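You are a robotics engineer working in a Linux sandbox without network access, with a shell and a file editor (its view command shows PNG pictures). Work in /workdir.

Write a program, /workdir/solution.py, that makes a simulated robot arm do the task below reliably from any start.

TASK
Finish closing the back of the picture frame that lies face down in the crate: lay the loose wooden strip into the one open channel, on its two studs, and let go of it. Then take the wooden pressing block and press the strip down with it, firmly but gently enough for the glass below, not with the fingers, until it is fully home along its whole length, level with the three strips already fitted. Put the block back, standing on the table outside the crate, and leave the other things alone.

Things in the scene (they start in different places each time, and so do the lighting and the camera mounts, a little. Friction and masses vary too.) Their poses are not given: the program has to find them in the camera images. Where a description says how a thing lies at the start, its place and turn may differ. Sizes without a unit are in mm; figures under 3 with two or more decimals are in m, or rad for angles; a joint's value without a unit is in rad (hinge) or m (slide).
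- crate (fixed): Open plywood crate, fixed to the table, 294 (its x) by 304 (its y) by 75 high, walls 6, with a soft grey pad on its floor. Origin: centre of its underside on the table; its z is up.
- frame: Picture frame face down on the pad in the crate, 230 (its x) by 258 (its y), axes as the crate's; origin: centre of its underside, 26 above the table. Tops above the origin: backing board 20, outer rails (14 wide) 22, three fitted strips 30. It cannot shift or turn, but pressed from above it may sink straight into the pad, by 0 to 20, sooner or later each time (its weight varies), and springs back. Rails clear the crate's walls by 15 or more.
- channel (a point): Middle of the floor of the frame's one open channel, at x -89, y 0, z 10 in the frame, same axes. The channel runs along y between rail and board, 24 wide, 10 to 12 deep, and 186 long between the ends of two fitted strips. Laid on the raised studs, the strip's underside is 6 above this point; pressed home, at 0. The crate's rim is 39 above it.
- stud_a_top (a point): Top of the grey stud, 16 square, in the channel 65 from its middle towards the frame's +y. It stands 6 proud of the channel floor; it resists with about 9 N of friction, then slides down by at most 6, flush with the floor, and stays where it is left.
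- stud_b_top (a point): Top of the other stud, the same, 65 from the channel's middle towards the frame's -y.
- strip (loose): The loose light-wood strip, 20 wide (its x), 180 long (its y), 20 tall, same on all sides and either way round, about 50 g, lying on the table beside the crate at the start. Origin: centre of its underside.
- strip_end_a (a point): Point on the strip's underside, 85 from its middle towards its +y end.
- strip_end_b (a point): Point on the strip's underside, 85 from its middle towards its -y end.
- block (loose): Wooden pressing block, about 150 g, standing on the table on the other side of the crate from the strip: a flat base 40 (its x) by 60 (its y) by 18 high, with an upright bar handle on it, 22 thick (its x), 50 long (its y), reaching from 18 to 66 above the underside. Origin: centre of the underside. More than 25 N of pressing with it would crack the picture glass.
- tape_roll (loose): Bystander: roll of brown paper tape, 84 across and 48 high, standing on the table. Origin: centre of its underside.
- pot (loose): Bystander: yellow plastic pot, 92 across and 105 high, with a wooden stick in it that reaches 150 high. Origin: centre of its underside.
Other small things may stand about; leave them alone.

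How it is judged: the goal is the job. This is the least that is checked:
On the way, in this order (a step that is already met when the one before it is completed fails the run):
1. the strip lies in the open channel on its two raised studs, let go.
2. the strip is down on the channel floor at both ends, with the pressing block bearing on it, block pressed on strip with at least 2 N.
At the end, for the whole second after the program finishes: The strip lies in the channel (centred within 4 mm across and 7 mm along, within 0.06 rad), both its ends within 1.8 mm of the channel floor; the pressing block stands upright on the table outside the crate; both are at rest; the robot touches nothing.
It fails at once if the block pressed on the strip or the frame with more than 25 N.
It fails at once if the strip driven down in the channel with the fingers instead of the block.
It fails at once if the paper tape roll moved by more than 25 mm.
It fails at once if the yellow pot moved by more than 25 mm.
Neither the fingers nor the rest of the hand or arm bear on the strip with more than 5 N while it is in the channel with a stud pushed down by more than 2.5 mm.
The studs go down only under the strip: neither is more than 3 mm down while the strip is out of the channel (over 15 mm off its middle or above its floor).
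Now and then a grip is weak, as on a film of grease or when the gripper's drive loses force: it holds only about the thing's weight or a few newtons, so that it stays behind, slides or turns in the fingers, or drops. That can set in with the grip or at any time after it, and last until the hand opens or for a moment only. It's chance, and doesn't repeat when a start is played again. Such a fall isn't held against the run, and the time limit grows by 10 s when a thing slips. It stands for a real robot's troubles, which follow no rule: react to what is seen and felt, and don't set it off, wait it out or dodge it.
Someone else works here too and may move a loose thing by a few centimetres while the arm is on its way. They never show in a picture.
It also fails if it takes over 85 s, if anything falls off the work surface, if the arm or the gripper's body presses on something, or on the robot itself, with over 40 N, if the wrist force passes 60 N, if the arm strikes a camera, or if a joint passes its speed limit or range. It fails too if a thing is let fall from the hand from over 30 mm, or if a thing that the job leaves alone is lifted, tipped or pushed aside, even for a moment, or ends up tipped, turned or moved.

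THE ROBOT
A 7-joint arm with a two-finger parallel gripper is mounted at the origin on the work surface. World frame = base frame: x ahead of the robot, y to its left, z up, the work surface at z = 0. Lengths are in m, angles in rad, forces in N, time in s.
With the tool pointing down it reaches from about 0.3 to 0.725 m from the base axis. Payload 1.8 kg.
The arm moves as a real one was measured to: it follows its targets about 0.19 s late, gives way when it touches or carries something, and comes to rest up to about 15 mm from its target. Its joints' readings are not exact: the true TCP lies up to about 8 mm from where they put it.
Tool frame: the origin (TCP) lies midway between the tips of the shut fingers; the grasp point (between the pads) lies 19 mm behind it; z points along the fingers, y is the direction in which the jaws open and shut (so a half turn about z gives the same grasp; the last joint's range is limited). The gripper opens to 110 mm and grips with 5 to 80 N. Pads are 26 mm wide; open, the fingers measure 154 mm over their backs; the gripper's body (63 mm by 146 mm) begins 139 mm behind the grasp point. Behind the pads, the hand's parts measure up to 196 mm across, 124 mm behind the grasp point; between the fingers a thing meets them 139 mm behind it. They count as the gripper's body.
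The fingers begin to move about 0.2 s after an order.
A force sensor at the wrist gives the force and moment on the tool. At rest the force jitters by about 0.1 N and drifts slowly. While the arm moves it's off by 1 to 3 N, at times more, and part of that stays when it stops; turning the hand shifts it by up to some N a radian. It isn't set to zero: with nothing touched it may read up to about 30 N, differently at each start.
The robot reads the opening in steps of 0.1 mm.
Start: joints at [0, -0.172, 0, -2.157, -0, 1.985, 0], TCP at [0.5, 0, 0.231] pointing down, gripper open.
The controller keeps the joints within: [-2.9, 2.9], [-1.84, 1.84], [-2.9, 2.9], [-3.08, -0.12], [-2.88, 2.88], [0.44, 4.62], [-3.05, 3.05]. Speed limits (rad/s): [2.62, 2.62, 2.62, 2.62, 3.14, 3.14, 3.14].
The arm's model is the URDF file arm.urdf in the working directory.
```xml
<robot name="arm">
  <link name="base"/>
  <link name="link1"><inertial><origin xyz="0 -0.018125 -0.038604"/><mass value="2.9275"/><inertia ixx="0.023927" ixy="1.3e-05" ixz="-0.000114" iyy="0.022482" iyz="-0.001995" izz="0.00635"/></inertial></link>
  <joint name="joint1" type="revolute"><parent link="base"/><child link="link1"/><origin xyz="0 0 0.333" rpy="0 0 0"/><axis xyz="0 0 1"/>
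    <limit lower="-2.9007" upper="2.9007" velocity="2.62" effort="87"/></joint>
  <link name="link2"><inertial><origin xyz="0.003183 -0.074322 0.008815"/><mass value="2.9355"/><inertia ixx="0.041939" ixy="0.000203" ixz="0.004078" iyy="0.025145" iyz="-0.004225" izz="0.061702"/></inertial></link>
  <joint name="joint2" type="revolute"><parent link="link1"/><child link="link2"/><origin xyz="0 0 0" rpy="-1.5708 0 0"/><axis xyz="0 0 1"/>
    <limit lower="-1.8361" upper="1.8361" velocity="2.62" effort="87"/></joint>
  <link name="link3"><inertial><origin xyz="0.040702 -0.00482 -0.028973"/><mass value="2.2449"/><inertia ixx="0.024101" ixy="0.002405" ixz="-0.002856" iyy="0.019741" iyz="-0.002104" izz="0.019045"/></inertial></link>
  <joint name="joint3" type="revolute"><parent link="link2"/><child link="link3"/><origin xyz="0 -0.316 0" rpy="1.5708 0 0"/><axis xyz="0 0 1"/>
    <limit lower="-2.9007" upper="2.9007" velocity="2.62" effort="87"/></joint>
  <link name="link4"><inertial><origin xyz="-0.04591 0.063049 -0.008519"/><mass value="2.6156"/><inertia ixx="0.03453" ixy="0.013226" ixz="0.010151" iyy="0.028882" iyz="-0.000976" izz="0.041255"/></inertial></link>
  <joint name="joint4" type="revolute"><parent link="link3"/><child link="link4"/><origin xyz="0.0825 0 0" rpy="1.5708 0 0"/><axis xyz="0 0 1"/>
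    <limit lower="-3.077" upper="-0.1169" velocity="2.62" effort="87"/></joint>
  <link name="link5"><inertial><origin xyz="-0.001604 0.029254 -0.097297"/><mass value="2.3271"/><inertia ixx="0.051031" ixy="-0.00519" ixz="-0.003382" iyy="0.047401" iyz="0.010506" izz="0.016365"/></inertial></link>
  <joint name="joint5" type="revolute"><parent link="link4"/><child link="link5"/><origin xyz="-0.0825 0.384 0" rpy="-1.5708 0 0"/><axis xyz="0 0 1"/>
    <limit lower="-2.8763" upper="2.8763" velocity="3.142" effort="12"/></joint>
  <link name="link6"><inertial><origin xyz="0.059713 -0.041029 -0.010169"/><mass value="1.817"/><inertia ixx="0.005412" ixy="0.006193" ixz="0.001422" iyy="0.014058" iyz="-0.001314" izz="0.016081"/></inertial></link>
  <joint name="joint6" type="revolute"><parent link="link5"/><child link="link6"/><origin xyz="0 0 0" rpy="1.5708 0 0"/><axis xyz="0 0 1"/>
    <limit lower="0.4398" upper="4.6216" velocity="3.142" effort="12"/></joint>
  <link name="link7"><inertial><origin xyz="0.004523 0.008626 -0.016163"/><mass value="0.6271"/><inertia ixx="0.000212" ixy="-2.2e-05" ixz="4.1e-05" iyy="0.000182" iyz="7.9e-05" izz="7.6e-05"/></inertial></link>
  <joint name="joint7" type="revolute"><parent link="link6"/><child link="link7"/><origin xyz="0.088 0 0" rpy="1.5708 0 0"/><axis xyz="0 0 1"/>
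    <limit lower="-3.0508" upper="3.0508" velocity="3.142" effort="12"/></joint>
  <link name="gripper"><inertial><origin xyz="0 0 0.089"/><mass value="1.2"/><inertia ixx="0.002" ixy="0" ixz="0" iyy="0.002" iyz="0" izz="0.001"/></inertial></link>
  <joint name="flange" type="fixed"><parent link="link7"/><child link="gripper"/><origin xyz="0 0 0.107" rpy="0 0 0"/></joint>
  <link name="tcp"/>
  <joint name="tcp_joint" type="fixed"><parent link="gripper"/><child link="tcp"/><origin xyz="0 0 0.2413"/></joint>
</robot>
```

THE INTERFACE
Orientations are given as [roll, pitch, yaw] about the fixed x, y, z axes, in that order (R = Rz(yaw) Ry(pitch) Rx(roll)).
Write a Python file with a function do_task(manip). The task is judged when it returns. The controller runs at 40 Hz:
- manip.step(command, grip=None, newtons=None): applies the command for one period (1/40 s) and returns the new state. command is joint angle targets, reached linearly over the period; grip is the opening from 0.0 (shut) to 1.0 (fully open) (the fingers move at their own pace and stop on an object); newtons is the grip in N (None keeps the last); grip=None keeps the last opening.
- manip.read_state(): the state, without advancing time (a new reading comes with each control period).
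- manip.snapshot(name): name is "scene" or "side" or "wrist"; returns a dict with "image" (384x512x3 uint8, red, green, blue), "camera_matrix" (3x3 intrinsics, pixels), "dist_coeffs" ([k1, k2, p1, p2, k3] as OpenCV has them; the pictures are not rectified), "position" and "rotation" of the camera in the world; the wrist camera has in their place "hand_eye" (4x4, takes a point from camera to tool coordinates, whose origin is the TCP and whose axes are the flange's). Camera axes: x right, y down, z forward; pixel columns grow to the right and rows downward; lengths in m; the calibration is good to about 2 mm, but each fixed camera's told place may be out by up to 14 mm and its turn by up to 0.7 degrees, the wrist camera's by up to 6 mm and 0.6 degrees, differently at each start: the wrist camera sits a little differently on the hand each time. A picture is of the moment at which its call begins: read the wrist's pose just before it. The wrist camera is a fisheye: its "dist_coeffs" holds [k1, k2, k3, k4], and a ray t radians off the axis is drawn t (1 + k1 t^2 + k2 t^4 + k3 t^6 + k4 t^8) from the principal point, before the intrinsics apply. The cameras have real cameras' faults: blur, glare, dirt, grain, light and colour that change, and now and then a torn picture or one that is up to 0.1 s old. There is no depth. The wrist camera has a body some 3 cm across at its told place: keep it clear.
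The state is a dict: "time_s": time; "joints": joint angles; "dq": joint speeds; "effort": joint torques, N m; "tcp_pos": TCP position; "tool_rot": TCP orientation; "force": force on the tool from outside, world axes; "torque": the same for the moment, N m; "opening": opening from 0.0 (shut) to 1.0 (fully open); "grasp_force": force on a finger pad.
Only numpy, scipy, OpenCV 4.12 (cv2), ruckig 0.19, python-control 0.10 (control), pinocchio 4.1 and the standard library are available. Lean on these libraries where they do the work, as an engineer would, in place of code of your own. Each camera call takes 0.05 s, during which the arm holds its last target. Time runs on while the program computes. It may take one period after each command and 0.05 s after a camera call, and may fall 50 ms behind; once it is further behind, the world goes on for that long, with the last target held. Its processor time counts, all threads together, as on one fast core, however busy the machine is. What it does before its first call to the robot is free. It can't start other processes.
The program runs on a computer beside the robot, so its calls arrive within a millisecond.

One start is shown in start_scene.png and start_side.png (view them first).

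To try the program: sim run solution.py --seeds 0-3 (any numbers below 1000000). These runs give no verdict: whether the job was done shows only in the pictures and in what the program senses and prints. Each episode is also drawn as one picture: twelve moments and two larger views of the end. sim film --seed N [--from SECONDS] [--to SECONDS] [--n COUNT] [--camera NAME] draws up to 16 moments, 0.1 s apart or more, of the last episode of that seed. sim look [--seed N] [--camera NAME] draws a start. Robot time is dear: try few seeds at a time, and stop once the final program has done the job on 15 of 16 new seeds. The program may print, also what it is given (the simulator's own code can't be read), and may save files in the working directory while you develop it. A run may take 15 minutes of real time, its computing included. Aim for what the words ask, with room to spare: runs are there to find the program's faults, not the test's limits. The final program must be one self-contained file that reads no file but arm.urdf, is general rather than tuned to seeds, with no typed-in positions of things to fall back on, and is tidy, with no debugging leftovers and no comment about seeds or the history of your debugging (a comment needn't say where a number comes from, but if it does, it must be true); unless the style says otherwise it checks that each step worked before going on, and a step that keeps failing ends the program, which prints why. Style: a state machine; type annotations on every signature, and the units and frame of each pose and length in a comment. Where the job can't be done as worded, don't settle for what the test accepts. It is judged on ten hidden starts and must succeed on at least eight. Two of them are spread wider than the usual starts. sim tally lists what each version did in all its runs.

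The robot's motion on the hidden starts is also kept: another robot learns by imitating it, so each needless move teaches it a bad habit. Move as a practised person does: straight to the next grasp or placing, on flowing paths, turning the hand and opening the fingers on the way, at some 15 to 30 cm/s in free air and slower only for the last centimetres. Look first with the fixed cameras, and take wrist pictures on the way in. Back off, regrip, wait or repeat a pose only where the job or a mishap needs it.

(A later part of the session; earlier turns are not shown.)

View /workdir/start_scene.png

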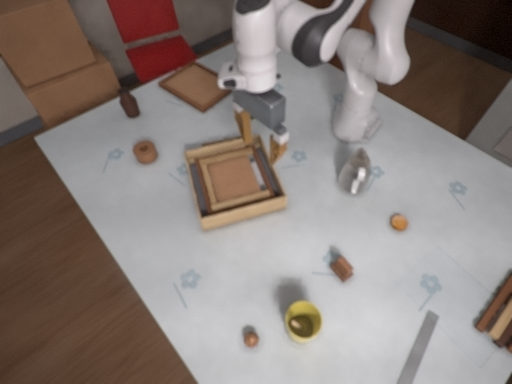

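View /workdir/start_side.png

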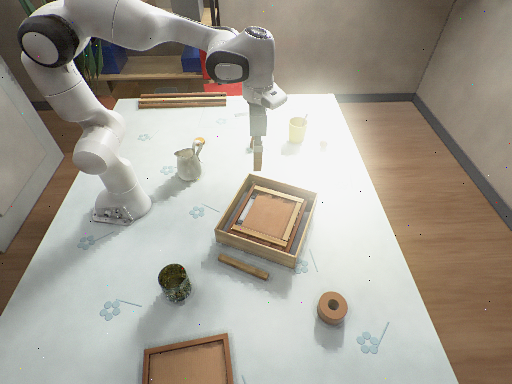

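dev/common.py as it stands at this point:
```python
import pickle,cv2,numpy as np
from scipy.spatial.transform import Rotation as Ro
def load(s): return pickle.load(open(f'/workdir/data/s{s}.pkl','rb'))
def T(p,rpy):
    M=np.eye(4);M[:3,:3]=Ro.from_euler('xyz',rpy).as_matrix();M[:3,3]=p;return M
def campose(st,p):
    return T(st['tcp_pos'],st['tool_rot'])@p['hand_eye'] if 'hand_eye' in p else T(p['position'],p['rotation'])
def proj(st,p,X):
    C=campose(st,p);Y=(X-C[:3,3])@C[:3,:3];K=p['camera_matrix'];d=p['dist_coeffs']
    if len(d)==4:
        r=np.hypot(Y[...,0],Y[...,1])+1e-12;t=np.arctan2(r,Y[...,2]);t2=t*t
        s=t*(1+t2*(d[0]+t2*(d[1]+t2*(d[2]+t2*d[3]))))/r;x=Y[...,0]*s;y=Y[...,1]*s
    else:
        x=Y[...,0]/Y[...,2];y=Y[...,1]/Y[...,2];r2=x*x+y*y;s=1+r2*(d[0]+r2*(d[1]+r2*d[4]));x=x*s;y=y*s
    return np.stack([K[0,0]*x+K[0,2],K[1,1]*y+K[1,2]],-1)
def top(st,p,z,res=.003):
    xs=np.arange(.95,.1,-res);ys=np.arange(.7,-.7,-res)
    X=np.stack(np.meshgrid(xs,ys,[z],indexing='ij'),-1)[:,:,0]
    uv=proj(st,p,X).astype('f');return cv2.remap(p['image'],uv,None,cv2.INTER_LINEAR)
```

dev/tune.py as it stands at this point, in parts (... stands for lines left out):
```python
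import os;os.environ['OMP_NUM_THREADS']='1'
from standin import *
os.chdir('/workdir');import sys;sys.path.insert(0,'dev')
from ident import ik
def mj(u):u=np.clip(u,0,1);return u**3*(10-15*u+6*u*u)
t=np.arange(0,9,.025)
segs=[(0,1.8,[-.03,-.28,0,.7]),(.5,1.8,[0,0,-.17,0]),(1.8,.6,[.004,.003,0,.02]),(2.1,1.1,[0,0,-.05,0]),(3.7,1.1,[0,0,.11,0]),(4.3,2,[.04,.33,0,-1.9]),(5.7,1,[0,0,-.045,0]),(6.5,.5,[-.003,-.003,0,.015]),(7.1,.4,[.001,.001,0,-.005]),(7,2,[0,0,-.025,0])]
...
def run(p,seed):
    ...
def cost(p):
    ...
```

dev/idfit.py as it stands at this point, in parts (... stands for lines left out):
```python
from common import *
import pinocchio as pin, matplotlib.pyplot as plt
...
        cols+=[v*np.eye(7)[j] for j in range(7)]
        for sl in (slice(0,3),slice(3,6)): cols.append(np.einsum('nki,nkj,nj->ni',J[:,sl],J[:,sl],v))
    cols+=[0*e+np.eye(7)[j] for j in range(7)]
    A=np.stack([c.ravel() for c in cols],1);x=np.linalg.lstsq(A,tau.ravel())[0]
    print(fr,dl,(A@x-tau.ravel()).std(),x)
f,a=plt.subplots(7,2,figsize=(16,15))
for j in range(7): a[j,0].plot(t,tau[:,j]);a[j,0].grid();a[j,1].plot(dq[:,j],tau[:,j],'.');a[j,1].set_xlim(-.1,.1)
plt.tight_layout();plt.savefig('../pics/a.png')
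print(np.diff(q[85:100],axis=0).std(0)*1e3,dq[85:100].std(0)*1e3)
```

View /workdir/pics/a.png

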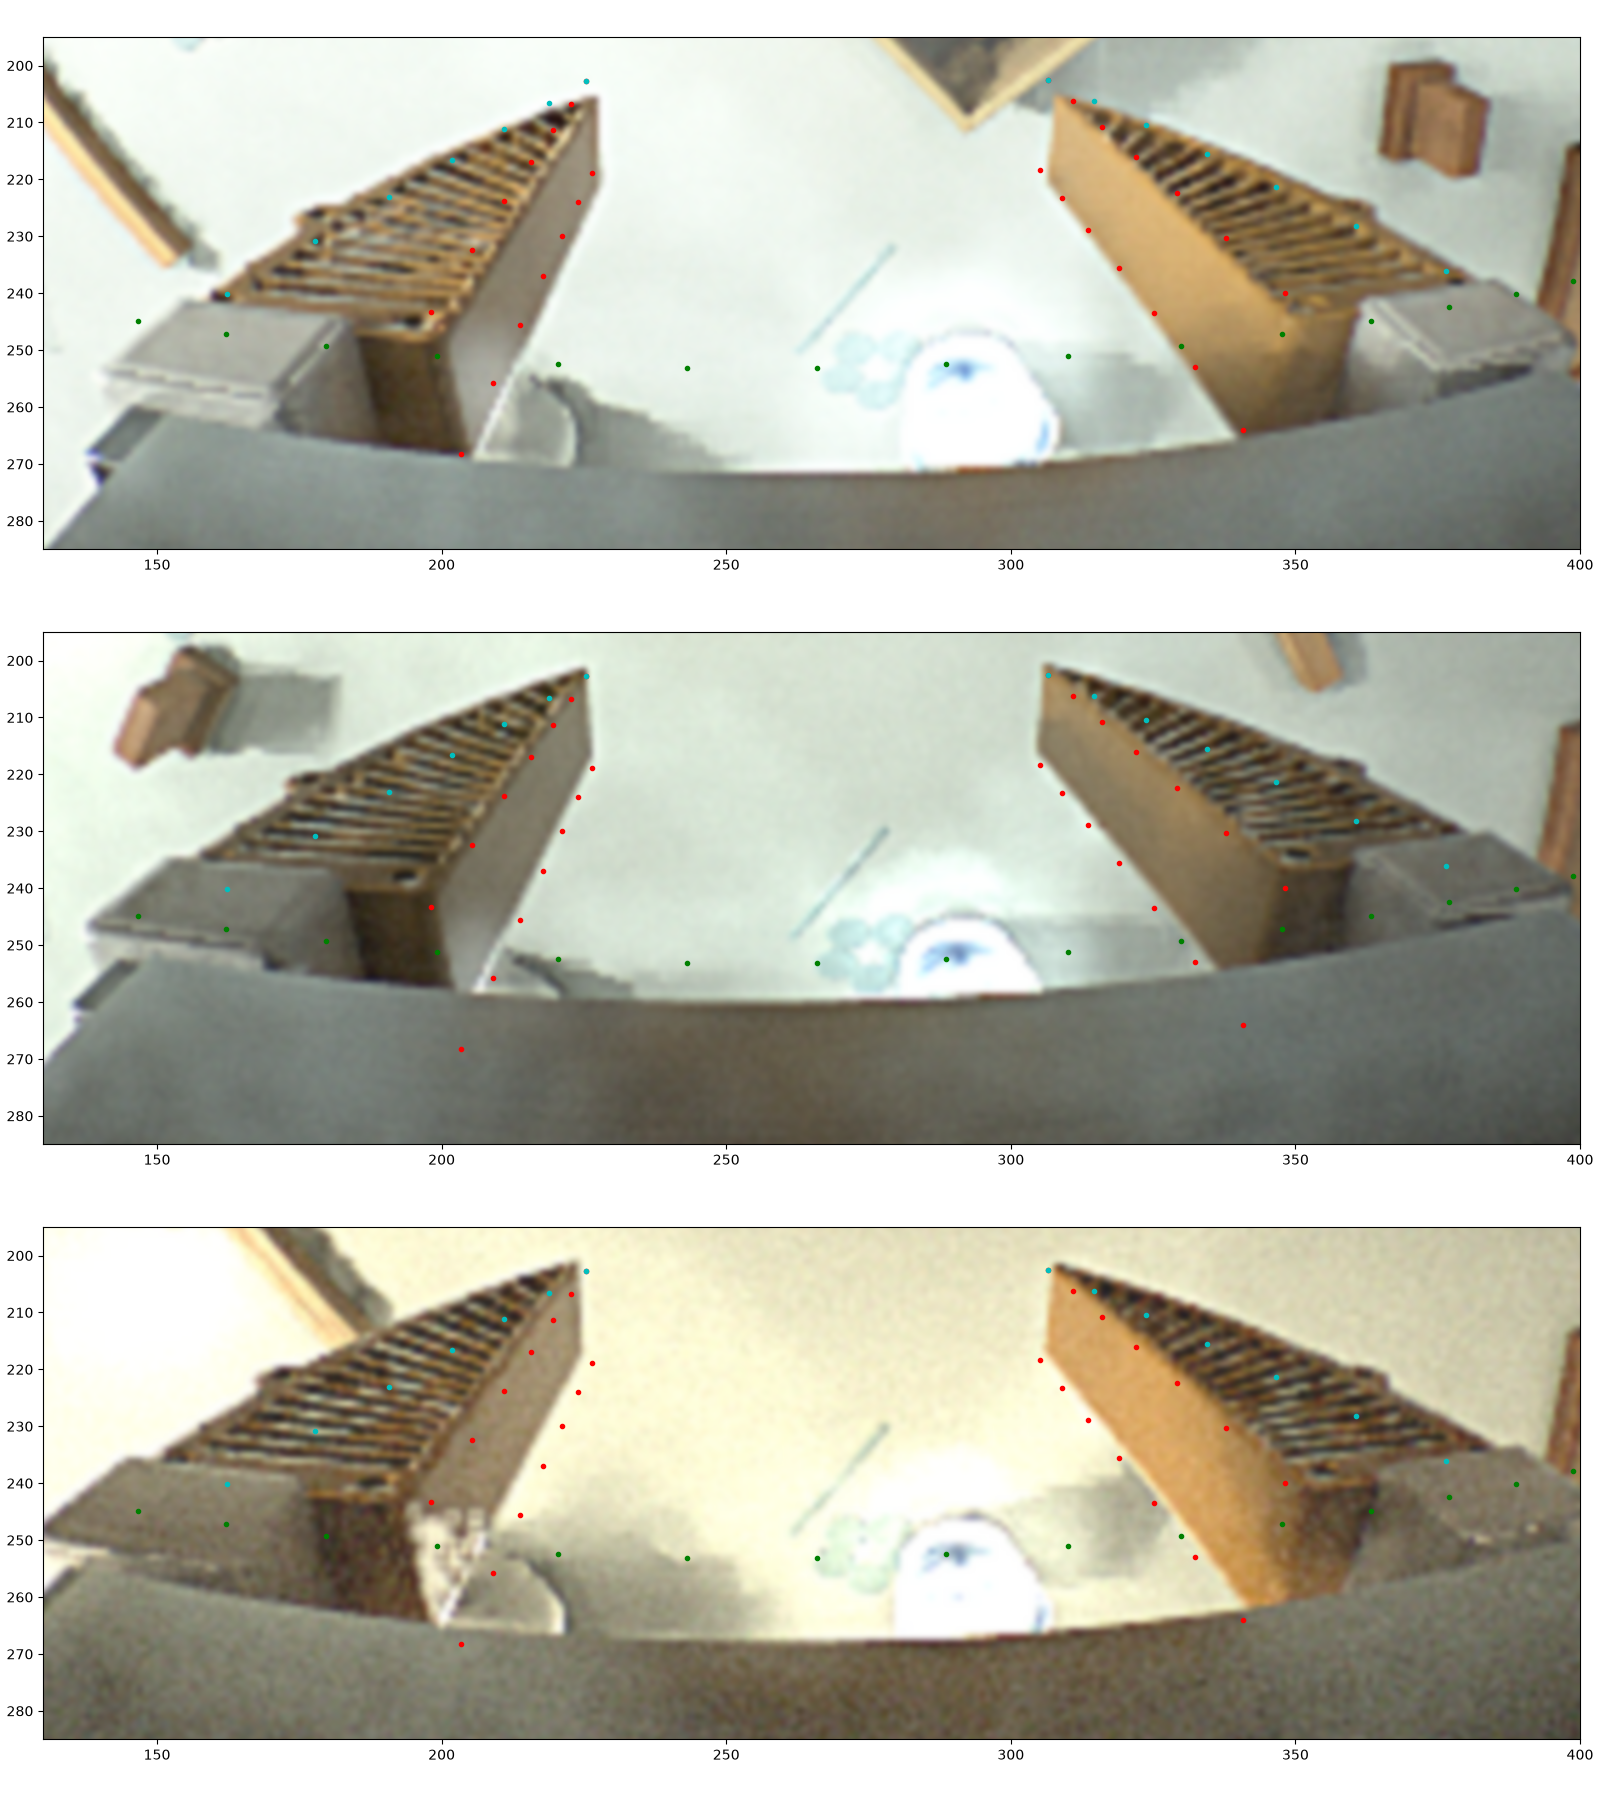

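```bash
cd /workdir/dev; cat > p1_vision.py <<'E'
"""Lay the loose strip into the picture frame's open channel and press it home with the block.

Units are m, rad, s and N throughout; px where a comment says so.
A "pose" is a 4x4 matrix taking a thing's own coordinates to the world (robot base) frame,
unless its comment names another frame. The tool frame has its origin at the TCP, z along the
fingers and y across the jaws.
"""
from __future__ import annotations

import itertools
from collections import deque
from collections.abc import Callable, Sequence
from dataclasses import dataclass
from enum import Enum, auto
from functools import lru_cache
from typing import Any

import cv2
import numpy as np
import pinocchio as pin
import ruckig

Array = np.ndarray
cv2.setNumThreads(1)


# ------------------------------------------------------------------------------------ geometry

def make_pose(position: Sequence[float], yaw: float = 0.0, pitch: float = 0.0, roll: float = 0.0) -> Array:
    """Pose from a position (m) and fixed-axis angles (rad), all in the parent frame."""
    pose = np.eye(4)
    pose[:3, :3] = pin.rpy.rpyToMatrix(float(roll), float(pitch), float(yaw))
    pose[:3, 3] = position
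    return pose


def transform(pose: Array, points: Array) -> Array:
    """Points (m, ...x3) taken from the pose's own frame to its parent frame."""
    return points @ pose[:3, :3].T + pose[:3, 3]


def relative(base: Array, pose: Array) -> Array:
    """`pose` expressed in the frame of `base`."""
    return np.linalg.solve(base, pose)


def yaw_of(pose: Array) -> float:
    """Turn (rad) about the parent's z axis, judged by the pose's y axis."""
    return float(np.arctan2(-pose[0, 1], pose[1, 1]))


def half_turn(angle: float) -> float:
    """The angle (rad) reduced by half turns to within a quarter turn of zero."""
    return (angle + np.pi / 2) % np.pi - np.pi / 2


def unit(vectors: Array) -> Array:
    """The vectors (...x3) scaled to length one."""
    return vectors / (np.linalg.norm(vectors, axis=-1, keepdims=True) + 1e-12)


def box(x: tuple[float, float], y: tuple[float, float], z: tuple[float, float]) -> Array:
    """The 8 corners (m) of a box with the given extents (m), in the order that FACES expects."""
    return np.array(list(itertools.product(x, y, z)))


FACES = {"-x": (0, 1, 3, 2), "+x": (4, 5, 7, 6), "-y": (0, 1, 5, 4),
         "+y": (2, 3, 7, 6), "-z": (0, 2, 6, 4), "+z": (1, 3, 7, 5)}


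def face_planes(solid: Array) -> Array:
    """Outward unit normal and offset (m) of each face of an 8-cornered convex solid (6x4)."""
    corners = solid[list(FACES.values())]
    normals = unit(np.cross(corners[:, 2] - corners[:, 0], corners[:, 3] - corners[:, 1]))
    normals *= np.sign(np.sum(normals * (corners.mean(1) - solid.mean(0)), axis=1))[:, None]
    return np.c_[normals, np.sum(normals * corners.mean(1), axis=1)]


def edge_samples(solid: Array, lightness: float = 0.0, only: str | None = None, gap: float = 0.004) -> Array:
    """Points about `gap` (m) apart on the solid's edges, or on those of the face `only`.

    A row holds the point (m, the solid's frame), the edge's direction, the normals of its two
    faces, and `lightness`: how much lighter (+) or darker (-) than its background the solid is.
    """
    normals = dict(zip(FACES, face_planes(solid)[:, :3]))
    rows = []
    for first, second in itertools.combinations(FACES, 2):
        shared = sorted(set(FACES[first]) & set(FACES[second]))
        if shared and only in (None, first, second):
            start, end = solid[shared]
            length = np.linalg.norm(end - start)
            count = max(round(length / gap), min(6, int(length / 0.003)))
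            for share in (np.arange(count) + 1) / (count + 1):
                rows.append(np.r_[start + share * (end - start), unit(end - start),
                                  normals[first], normals[second], lightness])
    return np.array(rows)


class Shape:
    """A rigid thing made of convex solids (m, its own frame), with the edges that are looked for."""

    def __init__(self, solids: Sequence[Array], edges: Sequence[Array] = (), plain: bool = False) -> None:
        self.solids = np.array(solids)
        self.planes = np.array([face_planes(solid) for solid in solids])
        self.edges = np.vstack(edges) if edges else np.empty((0, 13))
        self.plain = plain  # all of one colour, so an edge doesn't show against the thing itself

    def blocks(self, eye: Array, points: Array, margin: float = 0.0, reach: float = 1.0) -> Array:
        """Which sight lines from `eye` to `points` (m, own frame) pass within `margin` (m) of it.

        The lines are followed for `reach` times their length.
        """
        normals = self.planes[..., :3]
        room = (self.planes[..., 3] + margin - normals @ eye)[..., None]
        closing = normals @ (points - eye).T + 1e-12
        crossing = room / closing
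        enter = np.where(closing < 0, crossing, 0.0).max(axis=1)
        leave = np.where(closing > 0, crossing, reach).min(axis=1)
        return (enter < leave).any(axis=0)


Placed = tuple[Shape, Array]  # a shape and its pose in the world


# --------------------------------------------------------- the things (m, each in its own frame)

STRIP_SIZE = 0.020        # width and height
HANDLE_WIDTH = 0.022
BLOCK_HEIGHT = 0.066
CRATE_HEIGHT = 0.075
CRATE_HALF = np.array([0.147, 0.152])
FRAME_HEIGHT = 0.026      # of the frame's origin above the table
STUD_TRAVEL = 0.006
CHANNEL = make_pose([-0.089, 0.0, 0.010])  # middle of the channel's floor, in the picture frame

STRIP_BOX = box((-0.010, 0.010), (-0.090, 0.090), (0.0, STRIP_SIZE))
STRIP = Shape([STRIP_BOX], [edge_samples(STRIP_BOX)])
STRIP_OVER_WOOD = Shape([STRIP_BOX], [edge_samples(STRIP_BOX, lightness=1.5)])

BLOCK_BOXES = [box((-0.020, 0.020), (-0.030, 0.030), (0.0, 0.018)),
               box((-0.011, 0.011), (-0.025, 0.025), (0.018, BLOCK_HEIGHT))]
BLOCK = Shape(BLOCK_BOXES, [edge_samples(solid, gap=0.003) for solid in BLOCK_BOXES], plain=True)

CRATE_BOX = box((-0.147, 0.147), (-0.152, 0.152), (0.0, CRATE_HEIGHT))
CRATE = Shape([CRATE_BOX], [edge_samples(CRATE_BOX, gap=0.010)])
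CRATE_WALLS = Shape([box(x, (-0.152, 0.152), (0.0, CRATE_HEIGHT)) for x in ((-0.147, -0.141), (0.141, 0.147))]
                    + [box((-0.147, 0.147), y, (0.0, CRATE_HEIGHT)) for y in ((-0.152, -0.146), (0.146, 0.152))])


def frame_shape() -> Shape:
    """The wooden parts of the picture frame above the channel's floor (m, its own frame)."""
    rails = [box(x, (-0.129, 0.129), (0.010, 0.022)) for x in ((-0.115, -0.101), (0.101, 0.115))]
    rails += [box((-0.115, 0.115), y, (0.010, 0.022)) for y in ((-0.129, -0.115), (0.115, 0.129))]
    board = box((-0.077, 0.077), (-0.091, 0.091), (0.010, 0.020))
    fitted = [box((-0.099, 0.099), y, (0.010, 0.030)) for y in ((-0.113, -0.093), (0.093, 0.113))]
    fitted.append(box((0.079, 0.099), (-0.090, 0.090), (0.010, 0.030)))
    edges = [edge_samples(box((-0.115, 0.115), (-0.129, 0.129), (0.0, 0.022)), 0.3, gap=0.007),
             edge_samples(box((-0.115, -0.101), (-0.091, 0.091), (0.010, 0.022)), only="+x", gap=0.005),
             edge_samples(board, only="-x", gap=0.005)]
    edges += [edge_samples(solid, 2.0, gap=0.007) for solid in fitted]
    return Shape(rails + [board] + fitted, [rows[np.abs(rows[:, 5]) < 0.5] for rows in edges])


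FRAME = frame_shape()


def finger_solids(opening: float) -> list[Array]:
    """The two wedge-shaped fingers (m, tool frame) with the jaws `opening` (m) apart."""
    wedge = box((-0.013, 0.013), (0.0, 1.0), (-0.122, 0.0))
    wedge[:, 1] = opening / 2 + wedge[:, 1] * (0.001 - 0.25 * wedge[:, 2])
    return [wedge, wedge * [1, -1, 1]]


@lru_cache(maxsize=None)
def hand_shape(opening: float, from_wrist: bool) -> Shape:
    """What of the hand (m, tool frame) can hide things from a camera, at an `opening` (m)."""
    carriage = box((-0.016, 0.016), (opening / 2 + 0.002, opening / 2 + 0.038), (-0.158, -0.120))
    if from_wrist:
        body = [box((-0.150, 0.023), (-0.120, 0.120), (-0.160, -0.158))]
    else:
        body = [box((-0.035, 0.035), (-0.080, 0.080), (-0.240, -0.150)),
                box((-0.060, 0.100), (-0.060, 0.060), (-0.420, -0.220))]
    return Shape(finger_solids(opening) + [carriage, carriage * [1, -1, 1]] + body)


# -------------------------------------------------------------------------------------- vision

@dataclass
class Sighting:
    """Where a thing was seen (pose in the world) and how well the picture agrees, from 0 to 1."""
    pose: Array
    quality: float


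class View:
    """One picture, with the camera's pose and the hand's at the moment it was taken."""

    def __init__(self, shot: dict[str, Any], tool: Array, opening: float, mount: Array) -> None:
        """`tool` is the TCP's pose, `opening` in m; `mount` (tool frame) corrects the told hand-eye."""
        self.fisheye = "hand_eye" in shot
        self.matrix, self.distortion = shot["camera_matrix"], shot["dist_coeffs"]
        self.tool = tool
        self.hand: Placed = (hand_shape(round(opening, 3), self.fisheye), tool)
        if self.fisheye:
            self.pose = tool @ mount @ shot["hand_eye"]
        else:
            self.pose = make_pose(shot["position"], *shot["rotation"][::-1])
        self.eye = self.pose[:3, 3]  # m, world
        self.layers = self.split_colours(shot["image"].astype(np.float32))

    def split_colours(self, image: Array) -> Array:
        """Warmth (red less blue) and lightness, scaled so that the table has 0 and 1."""
        image = cv2.GaussianBlur(image, (0, 0), 0.7)
        spots = level_grid(np.array([0.5, 0.0, 0.0]), (0.3, 0.55), 0.025).reshape(-1, 3)
        spots = spots[~self.hidden(spots, [self.hand], 0.003)]
        colours = sample(image, self.project(spots)[None])[0] + 1.0
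        colours = colours[colours[:, 2] >= np.median(colours[:, 2])]
        tint = np.median(colours / colours[:, 1:2], axis=0)
        white = tint * np.median(colours[:, 1])
        return cv2.transform(image, np.array([[1.0, 0.0, -1.0], [0.3, 0.5, 0.2]]) / white)

    def project(self, points: Array) -> Array:
        """Pixel positions (px, ...x2) of points (m, world, ...x3)."""
        x, y, z = np.moveaxis((points - self.eye) @ self.pose[:3, :3], -1, 0)
        if self.fisheye:
            radius = np.hypot(x, y) + 1e-12
            angle = np.arctan2(radius, z)
            scale = angle * np.polyval([*self.distortion[::-1], 1.0], angle ** 2) / radius
            x, y = x * scale, y * scale
        else:
            k1, k2, p1, p2, k3 = self.distortion
            x, y = x / z, y / z
            r2 = x * x + y * y
            scale = np.polyval([k3, k2, k1, 1.0], r2) + 2 * (p1 * y + p2 * x)
            x, y = x * scale + p2 * r2, y * scale + p1 * r2
        return np.stack([x, y], axis=-1) * self.matrix.diagonal()[:2] + self.matrix[:2, 2]

    def hidden(self, points: Array, things: Sequence[Placed], margin: float) -> Array:
        """Which points (m, world) lie behind one of the things, each grown by `margin` (m)."""
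        result = np.zeros(len(points), bool)
        for shape, pose in things:
            back = np.linalg.inv(pose)
            result |= shape.blocks(transform(back, self.eye), transform(back, points), margin)
        return result

    def shadow(self, things: Sequence[Placed], grid: Array) -> Array:
        """Mask of the cells of a level grid (m, world) that the things cover, seen from here."""
        origin, cell = grid[0, 0], grid[1, 0, 0] - grid[0, 0, 0]
        mask = np.zeros(grid.shape[:2], np.uint8)
        for shape, pose in things:
            rays = transform(pose, shape.solids) - self.eye
            hits = self.eye + rays * (origin[2] - self.eye[2]) / np.minimum(rays[..., 2:], -0.01)
            for corners in np.round((hits - origin)[..., 1::-1] / cell * 16).astype(np.int32):
                cv2.fillConvexPoly(mask, cv2.convexHull(corners), 1, shift=4)
        return mask

    def wood_map(self, grid: Array, covers: Sequence[Placed]) -> tuple[Array, Array]:
        """How wood-coloured (0 to 1) each cell of a level grid (m, world) looks, and if it is in view."""
        warmth, light = np.moveaxis(sample(self.layers, self.project(grid)), -1, 0)
        covered = cv2.dilate(self.shadow([self.hand, *covers], grid), disc(2 if self.fisheye else 4))
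        seen = ((covered == 0) & (light > 0)).astype(np.float32)
        return np.clip((warmth / (light + 0.1) - 0.08) / 0.25, 0, 1) * seen, seen


def sample(image: Array, pixels: Array) -> Array:
    """The image's values at a 2-D array of pixel positions (px); zero outside it."""
    return cv2.remap(image, pixels.astype(np.float32), None, cv2.INTER_LINEAR)


def disc(radius: int) -> Array:
    """Round structuring element; `radius` in grid cells."""
    return cv2.getStructuringElement(cv2.MORPH_ELLIPSE, (2 * radius + 1, 2 * radius + 1))


def level_grid(centre: Array, half: tuple[float, float], cell: float) -> Array:
    """Level grid of points (m, world) reaching `half` (m) along x and y, `cell` (m) apart."""
    x, y = (np.arange(-round(h / cell), round(h / cell) + 1) * cell for h in half)
    return np.stack(np.broadcast_arrays(x[:, None], y[None], 0.0), axis=-1) + centre


def match_silhouette(views: Sequence[View], shape: Shape, near: Array, yaws: Sequence[float],
                     span: float, covers: Sequence[Placed], cell: float = 0.003) -> Sighting:
    """Best level pose within `span` (m) of `near` (m, world): wood inside the outline, none around it.

    `yaws` (rad, world) are the turns tried, `cell` (m) is the step in position.
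    """
    height = shape.solids[..., 2].max()
    centre = near + [0.0, 0.0, height / 2]
    size = np.linalg.norm(shape.solids[..., :2], axis=-1).max() + height / 2 + 0.012
    stencil, area = level_grid(centre, (size, size), cell), level_grid(centre, (size + span, size + span), cell)
    maps = [view.wood_map(area, covers) for view in views]
    best = Sighting(make_pose(near), -1.0)
    for yaw in yaws:
        total, weights = 0.0, 0.1
        for view, (wood, seen) in zip(views, maps):
            inside = view.shadow([(shape, make_pose(near, yaw))], stencil)
            around = cv2.dilate(inside, disc(4)) - cv2.dilate(inside, disc(1))
            wood_in, seen_in, wood_out, seen_out = (
                cv2.matchTemplate(layer, mask / np.float32(max(mask.sum(), 1)), cv2.TM_CCORR)
                for mask in (inside, around) for layer in (wood, seen))
            score = wood_in / np.maximum(seen_in, 0.5) - wood_out / np.maximum(seen_out, 0.2)
            weight = seen_in ** 2
            if not view.fisheye:  # a fixed camera's told pose is rough, so its match may lie a little off
                score, weight = (cv2.dilate(score, disc(round(0.015 / cell))) * 0.9 + score * 0.1), weight / 2
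            total, weights = total + weight * score, weights + weight
        _, quality, _, (column, row) = cv2.minMaxLoc(total / weights)
        if quality > best.quality:
            best = Sighting(make_pose(near + area[row, column] - stencil[0, 0], yaw), quality)
    return best


def outline(view: View, shape: Shape, pose: Array, covers: Sequence[Placed]) -> tuple[Array, Array]:
    """The shape's edge samples that are on its visible outline, and their outward directions (own frame)."""
    eye = transform(np.linalg.inv(pose), view.eye)
    rays = shape.edges[:, :3] - eye
    rows = shape.edges[np.sum(rays * shape.edges[:, 6:9], axis=1) * np.sum(rays * shape.edges[:, 9:12], axis=1) < 0]
    outward = unit(np.cross(rows[:, :3] - eye, rows[:, 3:6]))
    outward *= np.sign(np.sum(outward * (rows[:, 6:9] + rows[:, 9:12]), axis=1))[:, None]
    hidden = shape.blocks(eye, rows[:, :3] + 0.001 * outward, reach=2.0 if shape.plain else 1.0)
    hidden |= view.hidden(transform(pose, rows[:, :3]), covers, 0.002)
    return rows[~hidden], outward[~hidden]


def edge_offsets(view: View, pose: Array, rows: Array, outward: Array, window: float) -> tuple[Array, Array, Array]:
    """For each outline point: how far out (px) the picture's edge is, its contrast, and the px per m there.

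    The edge is sought `window` px to either side.
    """
    points = rows[:, :3]
    at, out, along = view.project(transform(pose, np.stack([points, points + 1e-3 * outward,
                                                            points + 1e-3 * rows[:, 3:6]])))
    steps = np.arange(-window - 1.0, window + 1.1, 0.5)
    line = at[:, None] + unit(out - at)[:, None] * steps[:, None]
    layers = sum(sample(view.layers, line + shift * unit(along - at)[:, None]) for shift in (-1.2, 0.0, 1.2)) / 3
    profile = (layers[..., 0] + rows[:, 12:] * layers[..., 1]) / (layers[..., 1].mean(axis=1, keepdims=True) + 0.2)
    fall = profile[:, :-2] - profile[:, 2:]
    is_peak = (fall[:, 1:-1] >= fall[:, :-2]) & (fall[:, 1:-1] > fall[:, 2:])
    index = np.argmax(is_peak * fall[:, 1:-1] * np.exp(-0.7 * (steps[2:-2] / window) ** 2), axis=1)
    each = np.arange(len(rows))
    before, peak, after = (fall[each, index + k] for k in range(3))
    offsets = steps[index + 2] + 0.25 * np.clip((after - before) / (2 * peak - before - after + 1e-9), -1, 1)
    return offsets, peak * is_peak[each, index], np.linalg.norm(out - at, axis=1) / 1e-3


def fit_outline(view: View, shape: Shape, guess: Array, spread: Sequence[float], covers: Sequence[Placed],
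                windows: Sequence[float] = (5.0, 3.0, 2.0)) -> Sighting:
    """Refine a pose until the shape's outline lies on the picture's edges.

    `spread` is how far `guess` may be out along (m) and about (rad) the shape's own x, y and z;
    `windows` (px) are the search widths of the successive passes.
    """
    pose, change, quality = guess, np.zeros(6), 0.0
    prior = np.diag(1.0 / np.square(spread))
    for window in windows:
        rows, outward = outline(view, shape, pose, covers)
        if len(rows) < 15:
            return Sighting(guess, 0.0)
        offsets, contrast, scale = edge_offsets(view, pose, rows, outward, window)
        jacobian = scale[:, None] * np.c_[outward, np.cross(rows[:, :3], outward)]
        trust = np.clip((contrast - 0.015) / 0.05, 0, 1)
        step = np.zeros(6)
        for tolerance in np.geomspace(window, window / 4, 4):
            weighted = jacobian.T * (trust / (1 + ((offsets - jacobian @ step) / tolerance) ** 2) ** 2)
            step = np.linalg.solve(weighted @ jacobian + prior, weighted @ offsets - prior @ change)
        change += step
        pose = guess @ pin.exp6(change).homogeneous
        quality = float(np.mean((trust > 0.3) & (np.abs(offsets - jacobian @ step) < 0.9)))
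    return Sighting(pose, quality)


def wood_patches(views: Sequence[View], height: float, covers: Sequence[Placed], fill: int, trim: int) -> list[Array]:
    """Patches (each Nx2, m, world x and y) that look like wood from all cameras at `height` (m).

    Gaps up to `fill` and parts up to `trim` grid cells in radius are ignored.
    """
    grid = level_grid(np.array([0.5, 0.0, height]), (0.45, 0.72), 0.005)
    wood, seen = np.sum([view.wood_map(grid, covers) for view in views], axis=0)
    mask = (wood > 0.45 * np.maximum(seen, 1.0)).astype(np.uint8)
    mask = cv2.morphologyEx(cv2.morphologyEx(mask, cv2.MORPH_CLOSE, disc(fill)), cv2.MORPH_OPEN, disc(trim))
    count, labels, stats, _ = cv2.connectedComponentsWithStats(mask)
    return [grid[labels == k][:, :2] for k in range(1, count) if stats[k, cv2.CC_STAT_AREA] >= 20]


def locate_crate(views: Sequence[View]) -> tuple[Sighting, Sighting] | None:
    """The crate and the picture frame in it; the last view must be the wrist camera's."""
    patches = wood_patches(views, 0.06, [], fill=3, trim=12)
    if not patches:
        return None
    centre, _, degrees = cv2.minAreaRect(max(patches, key=len).astype(np.float32))
    wrist = views[-1]
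    yaws = np.radians(degrees + np.arange(-12, 13, 3))
    rough = match_silhouette([wrist], CRATE, np.r_[centre, 0.0], yaws, 0.04, [], cell=0.005).pose
    spread = (0.01, 0.01, 0.004, 0.008, 0.008, 0.05)
    rough = fit_outline(wrist, CRATE, rough, spread, [wrist.hand]).pose
    frame = match_silhouette(views, FRAME, rough[:3, 3] + [0.0, 0.0, FRAME_HEIGHT],
                             yaw_of(rough) + np.arange(4) * np.pi / 2, 0.025, [], cell=0.004)
    crate = fit_outline(wrist, CRATE, make_pose(rough[:3, 3], yaw_of(frame.pose)), spread, [wrist.hand])
    covers = [wrist.hand, (CRATE_WALLS, crate.pose)]
    return crate, fit_outline(wrist, FRAME, frame.pose, spread, covers, (3.0, 2.0, 2.0))


def locate_on_table(views: Sequence[View], shape: Shape, crate: Array,
                    allowed: Callable[[Array], bool]) -> Sighting | None:
    """The best match for a shape among the wood-coloured patches whose middle (m, world x, y) is allowed."""
    covers = [(CRATE, crate)]
    size = np.linalg.norm(np.ptp(shape.solids, axis=(0, 1)))
    found = []
    for patch in wood_patches(views, shape.solids[..., 2].max() / 2, covers, fill=2, trim=1):
        centre, sides, degrees = cv2.minAreaRect(patch.astype(np.float32))
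        if 0.25 < np.hypot(*centre) < 0.78 and 0.3 * size < max(sides) < 2.0 * size and allowed(np.array(centre)):
            if max(sides) > 3.5 * min(sides):
                yaws = np.radians(degrees + 90 * (sides[0] > sides[1]) + np.arange(-8, 9, 4))
            else:
                yaws = np.radians(np.arange(0, 180, 15))
            found.append(match_silhouette(views, shape, np.r_[centre, 0.0], yaws, size / 3, covers, cell=0.004))
    return max(found, key=lambda sighting: sighting.quality, default=None)


def locate_camera_mount(view: View, opening: float) -> Sighting:
    """The correction (tool frame) to the wrist camera's place that the fingers show, `opening` (m) apart."""
    solids = finger_solids(opening)
    edges = [edge_samples(solid, lightness=-0.5) for solid in solids]
    fingers = Shape(solids, [rows[rows[:, 2] > -0.09] for rows in edges])
    seen = fit_outline(view, fingers, view.tool, (0.004, 0.004, 0.004, 0.005, 0.005, 0.005), [], (7.0, 4.0, 2.0, 2.0))
    return Sighting(relative(seen.pose, view.tool), seen.quality)
E
cat > draw.py <<'E'
import cv2,numpy as np
def overlay(S,view,img,items,crop=(70,40,440,290),k=3,covers=()):
    x0,y0,x1,y1=crop;im=img[y0:y1,x0:x1].astype('f');im=np.clip(im*230/np.percentile(im,97),0,255).astype('u1')
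    im=cv2.resize(im,None,fx=k,fy=k,interpolation=cv2.INTER_CUBIC)[...,::-1].copy()
    for (sh,pose),c in zip(items,[(0,0,255),(0,255,0),(255,0,0),(255,0,255),(255,255,0)]):
        rows,_=S.outline(view,sh,pose,covers)
        for u in view.project(S.transform(pose,rows[:,:3])):cv2.circle(im,tuple(np.round(((u-[x0,y0]+.5)*k-.5)*16).astype(int)),16,c,-1,cv2.LINE_AA,4)
    return im
def tile(ims,n):
    ims=list(ims)+[ims[0]*0]*(-len(ims)%n);return np.vstack([np.hstack(ims[i:i+n]) for i in range(0,len(ims),n)])
E
cat > t1.py <<'E'
import os;os.environ['OMP_NUM_THREADS']='1'
from common import load;from draw import *;import p1_vision as S,time
np.set_printoptions(precision=1,suppress=True,linewidth=200)
ims=[];Ms=[];R=[]
for s in range(24):
    d=load(s);st=d['state'];tool=S.make_pose(st['tcp_pos'],*st['tool_rot'][::-1]);t=time.time()
    m=S.locate_camera_mount(S.View(d['shots'][2][2],tool,.11,np.eye(4)),.11)
    m2=S.locate_camera_mount(S.View(d['shots'][5][2],tool,.11,np.eye(4)),.11)
    V=[S.View(p,tool,.11,m.pose) for n,_,p in d['shots'][:3]]
    c,f=S.locate_crate(V);t1=time.time()
    a=S.locate_on_table(V,S.STRIP,c.pose,lambda p:True);t2=time.time();b=S.locate_on_table(V,S.BLOCK,c.pose,lambda p:True)
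    fm=lambda x:f'{x.pose[:3,3]*1e3} {np.degrees(S.yaw_of(x.pose)):.0f} q{x.quality:.2f}'
    print(s,m.pose[:3,3]*1e3,(m2.pose-m.pose)[:3,3]*1e3,f'{m.quality:.2f}','C',fm(c),'F',S.relative(c.pose,f.pose)[:3,3]*1e3,f'{f.quality:.2f}','S',fm(a),'B',fm(b),f'{t1-t:.2f} {t2-t1:.2f} {time.time()-t2:.2f}')
    Ms.append(S.pin.log6(m.pose).vector)
    fs=S.finger_solids(.11)
    ims.append(overlay(S,V[2],d['shots'][2][2]['image'],[(S.CRATE,c.pose),(S.FRAME,f.pose),(S.STRIP,a.pose),(S.BLOCK,b.pose),(S.Shape(fs,[S.edge_samples(x) for x in fs]),tool)],crop=(110,40,420,270),k=2))
print(np.mean(Ms,0)*1e3,np.std(Ms,0)*1e3)
cv2.imwrite('../pics/a.png',tile(ims[:12],3));cv2.imwrite('../pics/b.png',tile(ims[12:],3))
E
python3 t1.py
```

View /workdir/pics/a.png

```text
0 [-1.4  0.6 -2.4] [ 0.2  0.3 -0.2] 0.47 C [559.6  64.2   3.3] -50 q0.84 F [-1.8 26.8 29.6] 0.60 S [ 609.5 -210.5    0. ] 90 q0.75 B [ 201.5 -314.     0. ] 135 q0.70 0.15 0.32 0.18
1 [0.7 4.3 2.3] [0.  0.  0.1] 0.76 C [682.6 -83.    6.1] 46 q1.00 F [-0.2 -0.4 25.9] 0.99 S [ 520.5 -304.7    0. ] 43 q0.75 B [460.8 217.2   0. ] 45 q0.72 0.12 0.39 0.18
2 [ 2.6 -0.7  0.2] [ 0.1 -0.   0.6] 0.67 C [614.2  57.4   3.2] -42 q1.00 F [ -0.6 -13.9  27.4] 0.73 S [ 459. -291.    0.] 27 q0.69 B [ 225.5 -310.5    0. ] 135 q0.70 0.12 0.34 0.17
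3 [-1.8  0.2  1.9] [-0.   0.1  0.4] 0.76 C [599.5  74.6   3.7] 9 q1.00 F [ -0.  -27.6  26.6] 0.61 S [ 497.4 -302.     0. ] 3 q0.71 B [ 219.3 -315.3    0. ] 120 q0.66 0.11 0.38 0.18
4 [-2.9  0.2 -2.5] [-0. -0. -0.] 0.73 C [709.3  12.3   4. ] -43 q1.00 F [-0.   0.1 25.5] 0.99 S [ 514.  -235.7    0. ] 124 q0.77 B [424. 326.   0.] 30 q0.51 0.12 0.35 0.17
5 [-5.6 -1.  -0.8] [-0.   0.  -0.1] 0.66 C [556.5  88.5   1. ] -22 q1.00 F [ 0.2 25.7 25.7] 0.59 S [383.8 408.4   0. ] 129 q0.56 B [ 447.1 -338.8    0. ] 45 q0.72 0.11 0.33 0.25
6 [-1.6 -1.7  4.2] [ 0.1 -0.1 -1.2] 0.68 C [592.6  92.5   3. ] -13 q1.00 F [ -0.4 -14.5  28.1] 0.74 S [511.8 350.6   0. ] 114 q0.53 B [ 478.5 -272.     0. ] -0 q0.74 0.12 0.35 0.24
7 [-1.3  1.6  1.4] [-0.   0.   0.1] 0.77 C [590.7  21.8   4.4] 152 q1.00 F [-38.3  13.5  26.8] 0.51 S [ 498.5 -248.5    0. ] 67 q0.73 B [ 203.5 -310.     0. ] 135 q0.61 0.12 0.33 0.19
8 [-0.1  2.1  2.2] [-0.  0. -0.] 0.75 C [660.8 -79.    7.1] 30 q1.00 F [-0.2  0.  26.4] 0.99 S [496.2 289.4   0. ] 33 q0.47 B [ 506.1 -228.3    0. ] 15 q0.69 0.12 0.37 0.21
9 [-1.9 -2.4  2.3] [ 0.  -0.  -0.3] 0.58 C [597.4  43.9   3.5] 29 q1.00 F [-0.2 -0.1 25.8] 0.98 S [403.6 313.9   0. ] 60 q0.52 B [ 352.8 -413.3    0. ] 90 q0.65 0.12 0.27 0.13
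10 [ 1.4  4.2 -1.3] [ 0. -0. -0.] 0.68 C [693.9  -7.3   4.9] -36 q1.00 F [ -0.2 -31.5  26.6] 0.66 S [ 429.6 -293.6    0. ] 132 q0.57 B [525.5 227.9   0. ] 45 q0.64 0.12 0.35 0.35
11 [ 2.8 -1.9 -1.1] [ 0.1 -0.   0.1] 0.73 C [659.4 -78.6   6.7] -49 q1.00 F [-0.1  0.2 25.8] 0.98 S [396.8 411.6   0. ] 127 q0.61 B [ 431.2 -351.8    0. ] 105 q0.75 0.12 0.39 0.22
12 [-3.3  1.   3.5] [ 0.  -0.   0.2] 0.76 C [594.1   7.6   4.4] -33 q1.00 F [ -0.4 -35.9  25.6] 0.71 S [ 442.4 -417.7    0. ] 70 q0.67 B [ 201.5 -311.5    0. ] 120 q0.70 0.11 0.34 0.18
13 [-1.8 -2.9  2. ] [-0.  0.  0.] 0.73 C [614.7  29.5   6.1] 155 q1.00 F [-38.1  13.7  27.8] 0.41 S [ 542.6 -210.6    0. ] 34 q0.74 B [ 198.5 -312.5    0. ] 105 q0.69 0.12 0.35 0.18
14 [ 0.7 -0.9  1.9] [ 0.1  0.  -0. ] 0.76 C [644.   25.5   3.7] 37 q1.00 F [-0.1 -0.1 26.6] 0.97 S [460.9 388.6   0. ] 76 q0.56 B [ 209.2 -322.9    0. ] 120 q0.68 0.13 0.39 0.21
15 [-2.   5.8  3.9] [-0.  0. -0.] 0.77 C [685.7 -81.8   5.7] -47 q1.00 F [ 1.   0.1 25.4] 0.99 S [508.8 249.8   0. ] 97 q0.53 B [ 417.5 -277.     0. ] 45 q0.75 0.11 0.33 0.20
16 [1.6 1.1 3.6] [-0. -0.  0.] 0.74 C [ 604.4 -116.6    8.1] -16 q0.95 F [-0.3 14.8 28.5] 0.79 S [ 513.5 -357.3    0. ] 80 q0.62 B [536.5 375.8   0. ] 75 q0.61 0.12 0.39 0.22
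17 [-4.9  1.3  1.8] [-0.1  0.   0.5] 0.70 C [686.1 -75.   10.4] -14 q1.00 F [ 0.3  0.1 26.1] 0.92 S [439.2 245.4   0. ] 128 q0.52 B [ 514. -441.    0.] 45 q0.68 0.11 0.34 0.22
18 [ 2.  -0.4  2.7] [ 0.1  0.1 -0.9] 0.70 C [626.5  55.7   5. ] -43 q1.00 F [ -0.5 -36.1  23.8] 0.59 S [496.7 340.8   0. ] 44 q0.49 B [ 492.  -392.5    0. ] 165 q0.63 0.11 0.40 0.25
19 [-0.3  3.7  0.5] [-0.  -0.   0.2] 0.73 C [623.3  12.9   5.1] -46 q1.00 F [-0.5  0.4 25.3] 0.96 S [505.7 349.3   0. ] 41 q0.55 B [ 218.  -316.5    0. ] 105 q0.69 0.11 0.33 0.17
20 [-1.7  0.   2.2] [0.1 0.  0.6] 0.78 C [636.  -89.    7.2] 2 q1.00 F [-0.3 27.  24.7] 0.72 S [504.6 348.4   0. ] 95 q0.54 B [ 438.3 -342.4    0. ] 60 q0.74 0.11 0.38 0.21
21 [-3.6 -0.3  2.3] [ 0.  -0.   0.1] 0.76 C [596.4  10.9   4.6] 138 q1.00 F [-32.4   6.7  44.7] 0.41 S [527.7 323.1   0. ] 49 q0.48 B [ 591.2 -421.9    0. ] 90 q0.73 0.11 0.40 0.26
22 [-0.4 -0.8 -0.5] [-0.1 -0.  -0.2] 0.71 C [630.7 -51.9   6.5] 16 q1.00 F [-0.5  0.3 26. ] 1.00 S [494.5 370.5   0. ] 161 q0.43 B [ 198.5 -311.5    0. ] 105 q0.68 0.12 0.34 0.18
23 [-0.  -0.3  3.1] [ 0.  -0.   0.3] 0.73 C [696.7  32.8   6.6] -40 q1.00 F [ -0.5 -26.3  26.4] 0.68 S [ 528.5 -289.5    0. ] 122 q0.62 B [ 196.8 -325.1    0. ] 105 q0.70 0.11 0.35 0.23
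[-0.9  0.5  1.4  0.6  0.3 -0.4] [2.2 2.2 1.9 1.3 0.5 0.8]
```

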